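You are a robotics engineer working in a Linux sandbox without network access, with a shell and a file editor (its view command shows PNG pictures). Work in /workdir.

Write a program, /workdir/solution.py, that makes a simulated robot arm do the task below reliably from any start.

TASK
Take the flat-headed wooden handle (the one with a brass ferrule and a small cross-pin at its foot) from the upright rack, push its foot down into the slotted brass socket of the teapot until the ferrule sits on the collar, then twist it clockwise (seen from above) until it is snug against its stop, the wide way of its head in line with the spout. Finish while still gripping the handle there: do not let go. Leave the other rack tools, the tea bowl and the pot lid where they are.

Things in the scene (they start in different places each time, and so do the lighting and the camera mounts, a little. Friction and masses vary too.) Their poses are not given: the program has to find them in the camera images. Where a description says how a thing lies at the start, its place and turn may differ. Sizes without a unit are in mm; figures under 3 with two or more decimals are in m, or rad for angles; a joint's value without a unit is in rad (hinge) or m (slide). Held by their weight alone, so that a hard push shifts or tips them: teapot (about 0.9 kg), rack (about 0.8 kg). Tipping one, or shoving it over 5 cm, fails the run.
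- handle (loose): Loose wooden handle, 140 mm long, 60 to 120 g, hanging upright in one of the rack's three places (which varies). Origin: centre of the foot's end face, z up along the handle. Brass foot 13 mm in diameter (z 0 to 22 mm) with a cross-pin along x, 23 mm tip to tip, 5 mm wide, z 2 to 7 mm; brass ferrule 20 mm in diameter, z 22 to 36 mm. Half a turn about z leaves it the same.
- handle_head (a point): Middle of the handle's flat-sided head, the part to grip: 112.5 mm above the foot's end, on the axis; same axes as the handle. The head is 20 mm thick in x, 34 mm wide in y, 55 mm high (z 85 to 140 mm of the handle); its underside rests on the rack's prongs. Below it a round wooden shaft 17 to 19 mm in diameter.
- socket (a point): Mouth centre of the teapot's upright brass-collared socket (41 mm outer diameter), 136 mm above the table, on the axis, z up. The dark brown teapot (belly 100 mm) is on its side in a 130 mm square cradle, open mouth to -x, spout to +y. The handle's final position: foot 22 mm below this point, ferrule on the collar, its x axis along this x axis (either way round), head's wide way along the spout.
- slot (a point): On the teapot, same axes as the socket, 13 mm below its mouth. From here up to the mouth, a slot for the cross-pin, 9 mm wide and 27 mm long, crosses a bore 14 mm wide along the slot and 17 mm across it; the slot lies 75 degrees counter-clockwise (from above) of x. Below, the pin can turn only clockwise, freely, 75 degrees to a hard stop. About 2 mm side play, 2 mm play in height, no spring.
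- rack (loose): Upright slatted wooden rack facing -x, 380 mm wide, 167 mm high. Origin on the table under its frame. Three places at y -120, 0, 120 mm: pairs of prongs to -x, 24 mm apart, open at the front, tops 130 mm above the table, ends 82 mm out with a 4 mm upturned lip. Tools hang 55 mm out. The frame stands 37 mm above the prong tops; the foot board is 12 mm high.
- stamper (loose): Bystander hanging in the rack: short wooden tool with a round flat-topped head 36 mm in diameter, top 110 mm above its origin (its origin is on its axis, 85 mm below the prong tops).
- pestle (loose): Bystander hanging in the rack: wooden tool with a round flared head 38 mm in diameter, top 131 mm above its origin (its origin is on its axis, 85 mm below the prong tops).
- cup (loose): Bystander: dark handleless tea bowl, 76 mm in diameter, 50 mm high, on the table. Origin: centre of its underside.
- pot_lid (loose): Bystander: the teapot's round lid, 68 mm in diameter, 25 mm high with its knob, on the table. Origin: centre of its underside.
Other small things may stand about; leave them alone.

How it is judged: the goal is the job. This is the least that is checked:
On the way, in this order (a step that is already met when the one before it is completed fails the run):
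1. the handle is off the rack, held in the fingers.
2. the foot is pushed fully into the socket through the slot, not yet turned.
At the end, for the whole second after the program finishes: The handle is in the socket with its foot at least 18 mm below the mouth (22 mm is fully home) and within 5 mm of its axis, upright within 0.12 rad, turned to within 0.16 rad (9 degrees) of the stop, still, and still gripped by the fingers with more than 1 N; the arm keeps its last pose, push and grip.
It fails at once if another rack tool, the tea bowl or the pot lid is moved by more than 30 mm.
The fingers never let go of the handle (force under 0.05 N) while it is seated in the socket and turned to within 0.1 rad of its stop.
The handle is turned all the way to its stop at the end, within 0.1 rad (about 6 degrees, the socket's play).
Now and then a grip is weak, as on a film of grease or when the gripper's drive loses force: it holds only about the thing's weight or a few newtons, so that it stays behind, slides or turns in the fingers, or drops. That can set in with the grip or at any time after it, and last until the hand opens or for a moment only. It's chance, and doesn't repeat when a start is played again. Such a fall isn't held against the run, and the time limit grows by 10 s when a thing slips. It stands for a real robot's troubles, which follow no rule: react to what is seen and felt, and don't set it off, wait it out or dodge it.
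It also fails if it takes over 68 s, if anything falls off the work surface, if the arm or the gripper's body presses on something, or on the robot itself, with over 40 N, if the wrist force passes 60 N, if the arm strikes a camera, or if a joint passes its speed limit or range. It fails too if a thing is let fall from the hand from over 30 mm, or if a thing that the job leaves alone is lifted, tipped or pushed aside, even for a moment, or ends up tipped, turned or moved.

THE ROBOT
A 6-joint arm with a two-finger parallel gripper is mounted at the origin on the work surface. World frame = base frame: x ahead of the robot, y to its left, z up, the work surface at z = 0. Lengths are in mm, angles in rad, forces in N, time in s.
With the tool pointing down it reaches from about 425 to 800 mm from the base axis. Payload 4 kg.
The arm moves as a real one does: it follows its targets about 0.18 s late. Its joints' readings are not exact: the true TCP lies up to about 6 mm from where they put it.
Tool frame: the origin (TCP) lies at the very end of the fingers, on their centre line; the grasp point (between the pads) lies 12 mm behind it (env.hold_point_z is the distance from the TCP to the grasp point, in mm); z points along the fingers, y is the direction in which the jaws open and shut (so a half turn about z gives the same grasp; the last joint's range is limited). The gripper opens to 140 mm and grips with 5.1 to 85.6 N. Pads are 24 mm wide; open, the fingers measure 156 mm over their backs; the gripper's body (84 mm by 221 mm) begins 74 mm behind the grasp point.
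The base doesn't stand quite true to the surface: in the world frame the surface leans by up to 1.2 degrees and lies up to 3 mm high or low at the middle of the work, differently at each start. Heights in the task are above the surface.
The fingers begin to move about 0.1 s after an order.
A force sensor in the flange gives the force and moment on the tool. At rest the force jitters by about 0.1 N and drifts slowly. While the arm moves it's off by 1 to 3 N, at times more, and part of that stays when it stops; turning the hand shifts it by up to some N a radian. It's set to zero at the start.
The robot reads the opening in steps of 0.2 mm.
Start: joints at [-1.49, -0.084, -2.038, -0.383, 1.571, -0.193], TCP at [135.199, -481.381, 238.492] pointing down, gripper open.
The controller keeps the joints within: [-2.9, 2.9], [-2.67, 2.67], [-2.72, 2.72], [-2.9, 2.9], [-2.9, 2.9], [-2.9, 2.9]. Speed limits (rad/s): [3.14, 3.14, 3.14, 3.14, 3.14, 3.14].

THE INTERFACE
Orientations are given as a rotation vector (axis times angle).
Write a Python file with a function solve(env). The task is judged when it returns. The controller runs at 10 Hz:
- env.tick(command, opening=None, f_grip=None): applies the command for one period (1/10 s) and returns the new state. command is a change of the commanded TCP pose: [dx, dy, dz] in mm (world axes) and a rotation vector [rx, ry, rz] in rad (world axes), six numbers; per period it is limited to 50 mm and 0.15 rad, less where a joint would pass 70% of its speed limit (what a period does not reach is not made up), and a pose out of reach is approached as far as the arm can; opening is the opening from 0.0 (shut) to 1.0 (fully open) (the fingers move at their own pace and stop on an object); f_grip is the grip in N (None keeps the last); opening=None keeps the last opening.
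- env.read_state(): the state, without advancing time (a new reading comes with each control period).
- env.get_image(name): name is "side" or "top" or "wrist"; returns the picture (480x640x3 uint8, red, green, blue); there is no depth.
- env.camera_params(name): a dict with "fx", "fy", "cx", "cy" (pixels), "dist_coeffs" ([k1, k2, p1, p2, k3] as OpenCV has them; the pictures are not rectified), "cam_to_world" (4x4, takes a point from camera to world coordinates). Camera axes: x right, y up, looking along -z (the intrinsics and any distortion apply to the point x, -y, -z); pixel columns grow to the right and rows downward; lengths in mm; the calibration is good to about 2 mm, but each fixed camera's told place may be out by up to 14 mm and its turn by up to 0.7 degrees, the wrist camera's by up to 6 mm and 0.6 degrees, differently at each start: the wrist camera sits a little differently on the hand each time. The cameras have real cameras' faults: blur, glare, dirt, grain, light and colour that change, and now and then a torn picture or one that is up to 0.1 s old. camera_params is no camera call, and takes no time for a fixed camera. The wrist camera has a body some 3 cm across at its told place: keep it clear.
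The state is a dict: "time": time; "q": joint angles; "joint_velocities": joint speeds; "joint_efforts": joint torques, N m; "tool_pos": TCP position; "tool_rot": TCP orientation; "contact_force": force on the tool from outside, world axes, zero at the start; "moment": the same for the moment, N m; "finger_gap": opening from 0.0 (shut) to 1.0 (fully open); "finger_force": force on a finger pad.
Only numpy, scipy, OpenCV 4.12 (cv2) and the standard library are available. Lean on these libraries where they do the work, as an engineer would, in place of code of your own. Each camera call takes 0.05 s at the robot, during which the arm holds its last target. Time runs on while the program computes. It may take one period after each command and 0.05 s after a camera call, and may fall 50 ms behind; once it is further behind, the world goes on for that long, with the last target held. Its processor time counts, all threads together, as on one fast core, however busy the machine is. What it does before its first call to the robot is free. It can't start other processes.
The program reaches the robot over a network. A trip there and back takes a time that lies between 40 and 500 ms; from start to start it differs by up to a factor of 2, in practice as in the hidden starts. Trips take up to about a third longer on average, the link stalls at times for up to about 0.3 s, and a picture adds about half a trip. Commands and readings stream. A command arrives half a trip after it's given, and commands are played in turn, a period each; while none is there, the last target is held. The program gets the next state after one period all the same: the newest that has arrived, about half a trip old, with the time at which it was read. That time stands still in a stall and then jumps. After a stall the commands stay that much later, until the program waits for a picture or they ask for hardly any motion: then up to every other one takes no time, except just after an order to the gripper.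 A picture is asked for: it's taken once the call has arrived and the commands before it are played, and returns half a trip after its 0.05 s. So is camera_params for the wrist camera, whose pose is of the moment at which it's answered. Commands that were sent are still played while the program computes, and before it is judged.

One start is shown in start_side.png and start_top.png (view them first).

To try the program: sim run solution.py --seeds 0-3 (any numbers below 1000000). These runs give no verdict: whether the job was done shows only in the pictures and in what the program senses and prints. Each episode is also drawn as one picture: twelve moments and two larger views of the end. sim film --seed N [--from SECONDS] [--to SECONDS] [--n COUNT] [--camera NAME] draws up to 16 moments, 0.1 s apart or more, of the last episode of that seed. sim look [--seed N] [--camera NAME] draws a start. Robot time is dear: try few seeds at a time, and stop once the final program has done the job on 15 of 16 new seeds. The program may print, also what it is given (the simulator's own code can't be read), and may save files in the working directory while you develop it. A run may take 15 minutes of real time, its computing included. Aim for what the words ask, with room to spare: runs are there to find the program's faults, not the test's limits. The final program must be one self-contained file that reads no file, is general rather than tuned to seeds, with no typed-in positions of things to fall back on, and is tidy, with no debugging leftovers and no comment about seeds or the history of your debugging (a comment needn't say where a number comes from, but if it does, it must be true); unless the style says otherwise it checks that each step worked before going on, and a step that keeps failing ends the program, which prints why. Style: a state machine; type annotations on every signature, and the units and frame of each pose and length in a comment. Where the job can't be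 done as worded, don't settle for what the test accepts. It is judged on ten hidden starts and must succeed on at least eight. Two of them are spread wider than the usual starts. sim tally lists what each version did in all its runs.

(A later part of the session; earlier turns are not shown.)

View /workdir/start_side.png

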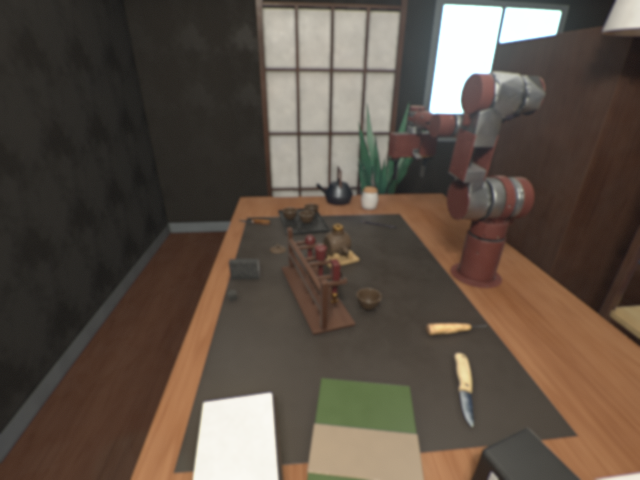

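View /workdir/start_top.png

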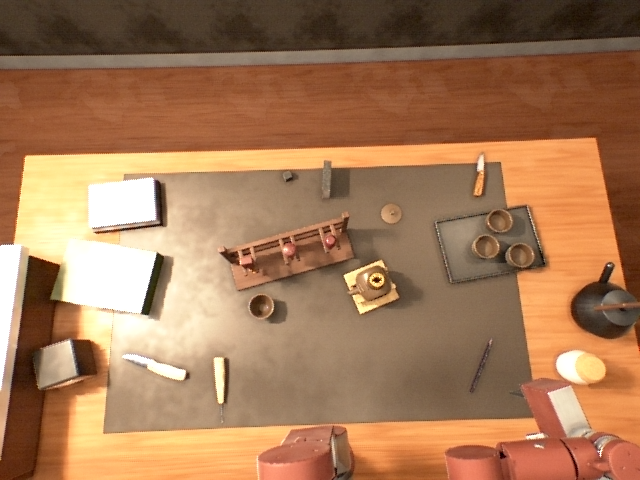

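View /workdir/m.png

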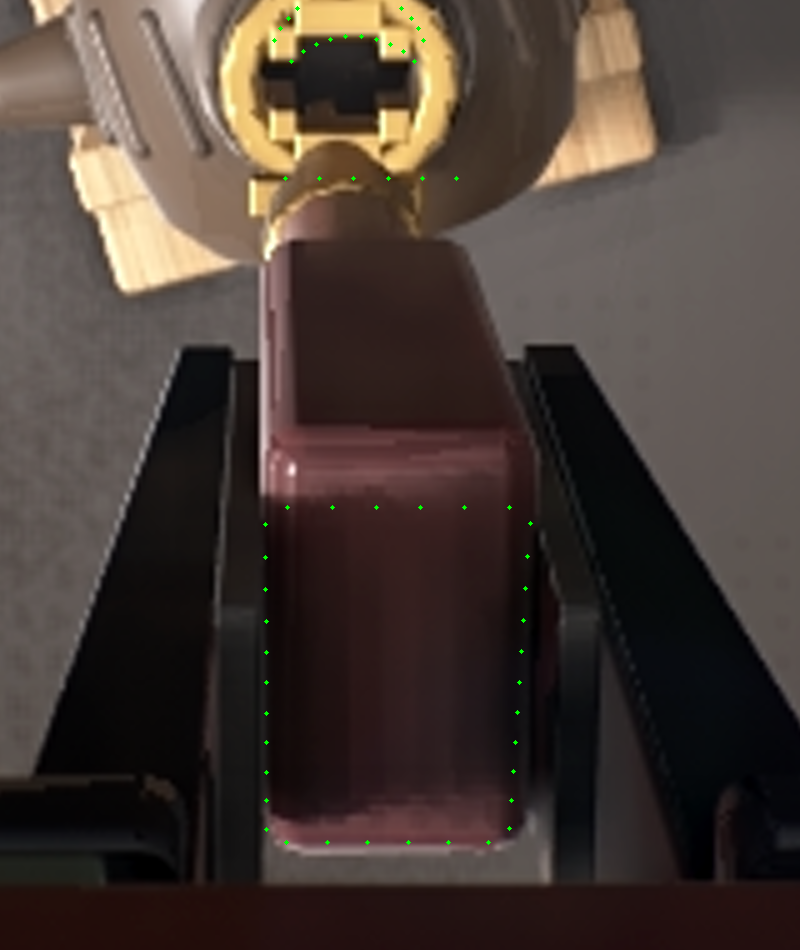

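```bash
cd /workdir; cat solution.py harness.py > dev.py; cat >> dev.py <<'E'
HandPicture.locate=lambda s:Match(held_pose(),1)
E
sim run dev.py --seeds 4-9 | grep -v drawn
```

```text
seed 4: ran (43.25 s, 0.49 s of it while the program computed)
  peaks (forces smoothed over 0.04 s; joint_speed as a share of its limit): {'wrist_N': 16.7, 'joint_speed': 0.47}
  printed:
    [0.1] survey 0.77[615. 125.]12 0.76[ 455. -130.]-20 
    [10.1] measure_socket 0.84 0.75 0.66 0.63 S[ 469.   -128.42  134.5 ] mis0.25 
    [12.3] pick_out_handle 0.60 0.27 0.60 0.24 0.61 0.46 0.20 
    [15.9] measure_handle 0.58 0.57 H[571.13 244.08 177.24] mis0.04 
    [20.6] grasp slide-0.2(0.39) 
     20.6 s  GRASP failed: the grip is weak (slid -0 mm)
    [23.4] measure_handle 0.64 0.57 H[571.52 243.95 175.23] mis0.05 
    [26.6] grasp slide-0.8(0.40) 
    [28.1] withdraw 
    [32.1] aim 0.82[1.13 1.01] 
    [37.7] insert slide-0.2(0.42) foot@[  0.39  -3.84 -25.93] yaw-0.0 Fz16.0 Mz-0.02 ff29.9
    [41.8] twist 0.67[-0.39 -0.48] foot@[  1.02  -4.34 -25.91] yaw-73.9 Fz14.3 Mz0.07 ff29.9
     41.8 s  done: the handle is held against its stop
    key 31958
seed 5: ran (45.59 s, 0.44 s of it while the program computed)
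  peaks (forces smoothed over 0.04 s; joint_speed as a share of its limit): {'wrist_N': 14.09, 'joint_speed': 0.6}
  printed:
    [0.1] survey 0.85[605. 150.]4 0.63[ 565. -160.]-8 
    [9.8] measure_socket 0.85 0.81 0.80 0.79 S[ 567.37 -155.54  129.7 ] mis0.24 
    [12.0] pick_out_handle 0.51 0.29 0.55 0.55 0.27 0.18 0.43 
    [15.1] measure_handle 0.61 0.56 H[577.13 153.75 181.44] mis0.87 
    [18.2] grasp slide-2.2(0.29) 
    [19.9] withdraw 
    [23.5] aim 0.83[0.78 0.42] 
    [28.5] insert slide10.0(0.27) foot@[  0.2   -1.94 -33.04] yaw0.0 Fz10.4 Mz0.09 ff30.0
     28.5 s  INSERT failed: the handle has moved in the fingers or the grip is weak
    [31.1] regrip slide30.5(0.22) 
    [31.8] insert slide20.0(0.30) foot@[ -0.05  -0.09 -72.47] yaw-0.0 Fz0.0 Mz0.09 ff30.0
     31.8 s  INSERT failed: the handle has moved in the fingers or the grip is weak
    [34.4] regrip slide31.8(0.24) 
    [35.0] insert slide17.5(0.29) foot@[ -0.04  -0.1  -71.21] yaw-0.0 Fz0.2 Mz0.08 ff30.0
     35.0 s  INSERT failed: the handle has moved in the fingers or the grip is weak
    [37.8] regrip slide3.8(0.20) 
    [39.1] insert slide1.2(0.27) foot@[ -0.04  -2.08 -27.18] yaw-0.0 Fz6.2 Mz0.09 ff30.0
    [44.1] twist 0.74[0.53 2.6 ] foot@[ -2.77  -2.11 -27.28] yaw-78.9 Fz6.7 Mz0.20 ff30.0
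     44.1 s  done: the handle is held against its stop
    key 31673
seed 6: ran (49.22 s, 0.48 s of it while the program computed)
  peaks (forces smoothed over 0.04 s; joint_speed as a share of its limit): {'wrist_N': 12.0, 'joint_speed': 0.49}
  printed:
    [0.1] survey 0.76[510. 125.]8 0.76[ 485. -190.]-8 
    [10.3] measure_socket 0.89 0.78 0.80 0.80 S[ 490.35 -182.49  139.96] mis0.34 
    [12.7] pick_out_handle 0.60 0.24 0.60 0.28 0.56 0.59 0.23 
    [16.6] measure_handle 0.70 0.55 H[468.1  256.02 190.05] mis0.33 
    [20.0] grasp slide4.0(0.17) 
    [21.6] withdraw 
    [25.9] aim 0.82[0.88 0.11] 
    [31.0] insert slide3.8(0.25) foot@[ -0.4   -2.14 -25.1 ] yaw-0.0 Fz7.1 Mz-0.09 ff29.8
     31.0 s  INSERT failed: the handle has moved in the fingers or the grip is weak
    [33.9] regrip slide6.5(0.24) 
    [34.9] insert slide-2.0(0.22) foot@[ -0.22  -1.09 -26.65] yaw-0.0 Fz6.6 Mz-0.10 ff29.8
    [37.2] twist 0.75[-1.35  0.18] foot@[  0.11  -2.82 -26.64] yaw-68.6 Fz5.5 Mz0.03 ff29.8
     37.2 s  TWIST failed: the stop is not felt where it should be
    [39.0] untwist 
    [41.9] regrip slide8.0(0.15) 
    [42.6] insert slide0.2(0.23) foot@[  0.04  -0.07 -30.22] yaw-0.0 Fz-0.4 Mz-0.09 ff29.7
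     42.6 s  INSERT failed: nothing is felt at a depth of 30 mm
    [43.4] insert slide0.5(0.21) foot@[  0.03  -0.07 -30.72] yaw-0.0 Fz-0.2 Mz-0.09 ff29.7
     43.4 s  INSERT failed: nothing is felt at a depth of 31 mm
    [44.2] insert slide-9.5(0.23) foot@[  0.03  -0.07 -21.22] yaw-0.0 Fz-0.2 Mz-0.09 ff29.7
     44.2 s  INSERT failed: the handle has moved in the fingers or the grip is weak
    [47.1] regrip slide9.8(0.27) 
    [47.8] insert slide-1.8(0.24) foot@[  0.08  -0.09 -29.96] yaw-0.0 Fz-0.7 Mz-0.08 ff29.8
     47.8 s  INSERT failed: nothing is felt at a depth of 30 mm
     47.8 s  giving up
    key 35772
seed 7: ran (35.46 s, 0.47 s of it while the program computed)
  peaks (forces smoothed over 0.04 s; joint_speed as a share of its limit): {'wrist_N': 8.93, 'joint_speed': 0.49}
  printed:
    [0.1] survey 0.77[630. 125.]16 0.75[ 420. -215.]-12 
    [9.7] measure_socket 0.87 0.82 0.81 0.80 S[ 421.34 -212.44  132.54] mis0.22 
    [12.3] pick_out_handle 0.62 0.31 0.57 0.53 0.31 0.31 0.62 
    [15.4] measure_handle 0.60 0.47 H[598.16 122.42 185.28] mis0.05 
    [18.4] grasp slide3.0(0.53) 
    [20.0] withdraw 
    [24.0] aim 0.82[0.64 0.32] 
    [29.1] insert slide1.8(0.46) foot@[ -0.61  -1.89 -25.26] yaw-0.0 Fz10.2 Mz0.03 ff29.9
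    [34.0] twist 0.78[0.77 2.94] foot@[ -4.54  -1.72 -25.27] yaw-78.3 Fz9.6 Mz0.22 ff29.8
     34.0 s  done: the handle is held against its stop
    key 28539
seed 8: ran (65.88 s, 1.01 s of it while the program computed)
  peaks (forces smoothed over 0.04 s; joint_speed as a share of its limit): {'wrist_N': 17.91, 'joint_speed': 0.68}
  printed:
    [0.1] survey 0.86[595. 165.]-20 0.65[ 420. -245.]12 
    [9.5] measure_socket 0.90 0.81 0.82 0.83 S[ 423.62 -231.57  136.82] mis0.24 
    [12.3] pick_out_handle 0.64 0.29 0.61 0.55 0.29 0.32 0.54 
    [15.4] measure_handle 0.67 0.51 H[565.28 191.06 180.47] mis0.48 
    [18.5] grasp slide1.0(0.32) 
    [20.1] withdraw 
    [24.5] aim 0.83[ 0.48 -0.  ] 
    [29.9] insert slide1.5(0.25) foot@[ -1.74  -1.63 -25.45] yaw-0.0 Fz6.9 Mz-0.08 ff30.0
    [32.2] twist 0.77[-0.63 -0.3 ] foot@[ -0.63  -2.33 -25.49] yaw-68.9 Fz9.0 Mz-0.00 ff30.0
     32.2 s  TWIST failed: the stop is not felt where it should be
    [34.0] untwist 
    [36.7] regrip slide4.8(0.39) 
    [37.9] insert slide0.0(0.37) foot@[ -1.64  -1.21 -26.92] yaw-0.0 Fz6.7 Mz-0.09 ff30.0
    [40.3] twist 0.78[0.   0.06] foot@[ -0.41  -1.94 -26.94] yaw-68.5 Fz8.9 Mz0.02 ff30.0
     40.3 s  TWIST failed: the stop is not felt where it should be
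    [42.1] untwist 
    [44.8] regrip slide4.2(0.38) 
    [46.0] insert slide0.2(0.38) foot@[ -1.6   -1.25 -26.64] yaw-0.0 Fz6.6 Mz-0.08 ff30.0
    [48.2] twist 0.78[ 0.01 -0.  ] foot@[ -0.24  -2.05 -26.66] yaw-68.0 Fz8.9 Mz0.02 ff30.0
     48.2 s  TWIST failed: the stop is not felt where it should be
    [50.0] untwist 
    [52.7] regrip slide4.0(0.39) 
    [53.9] insert slide0.5(0.38) foot@[ -1.67  -1.2  -26.66] yaw-0.0 Fz6.4 Mz-0.08 ff30.0
    [56.1] twist 0.78[0.01 0.02] foot@[ -0.41  -1.98 -26.67] yaw-68.0 Fz9.2 Mz0.03 ff30.0
     56.1 s  TWIST failed: the stop is not felt where it should be
    [58.0] untwist 
    [60.8] regrip slide4.2(0.39) 
    [62.0] insert slide0.5(0.37) foot@[ -1.6   -1.25 -26.91] yaw-0.0 Fz6.8 Mz-0.09 ff30.0
    [64.4] twist 0.78[-0.01 -0.01] foot@[ -0.2   -2.09 -26.93] yaw-68.4 Fz9.0 Mz0.04 ff30.0
     64.4 s  TWIST failed: the stop is not felt where it should be
     64.4 s  giving up
    key 34681
seed 9: ran (45.43 s, 0.38 s of it while the program computed)
  peaks (forces smoothed over 0.04 s; joint_speed as a share of its limit): {'wrist_N': 11.05, 'joint_speed': 0.58}
  printed:
    [0.1] survey 0.71[650. 240.]4 0.55[ 440. -315.]12 
    [10.0] measure_socket 0.89 0.82 0.84 0.82 S[ 430.1  -314.75  139.53] mis0.24 
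    [13.6] pick_out_handle 0.54 0.56 0.23 0.35 0.59 0.24 0.41 
    [16.7] measure_handle 0.53 0.59 H[612.62 136.62 180.36] mis0.91 
    [20.0] grasp slide3.5(0.52) 
    [21.6] withdraw 
    [26.3] aim 0.84[ 0.54 -0.16] 
    [28.9] insert slide20.8(0.28) foot@[ -1.73  -2.02 -21.73] yaw0.0 Fz7.3 Mz-0.02 ff29.9
     28.9 s  INSERT failed: the handle has moved in the fingers or the grip is weak
    [31.9] regrip 
     31.9 s  REGRIP failed: no firm grip on a handle in the socket
    [34.9] regrip 
     34.9 s  REGRIP failed: no firm grip on a handle in the socket
    [37.9] regrip 
     37.9 s  REGRIP failed: no firm grip on a handle in the socket
    [40.9] regrip 
     40.9 s  REGRIP failed: no firm grip on a handle in the socket
    [43.9] regrip 
     43.9 s  REGRIP failed: no firm grip on a handle in the socket
     43.9 s  giving up
    key 33868
6 run
```

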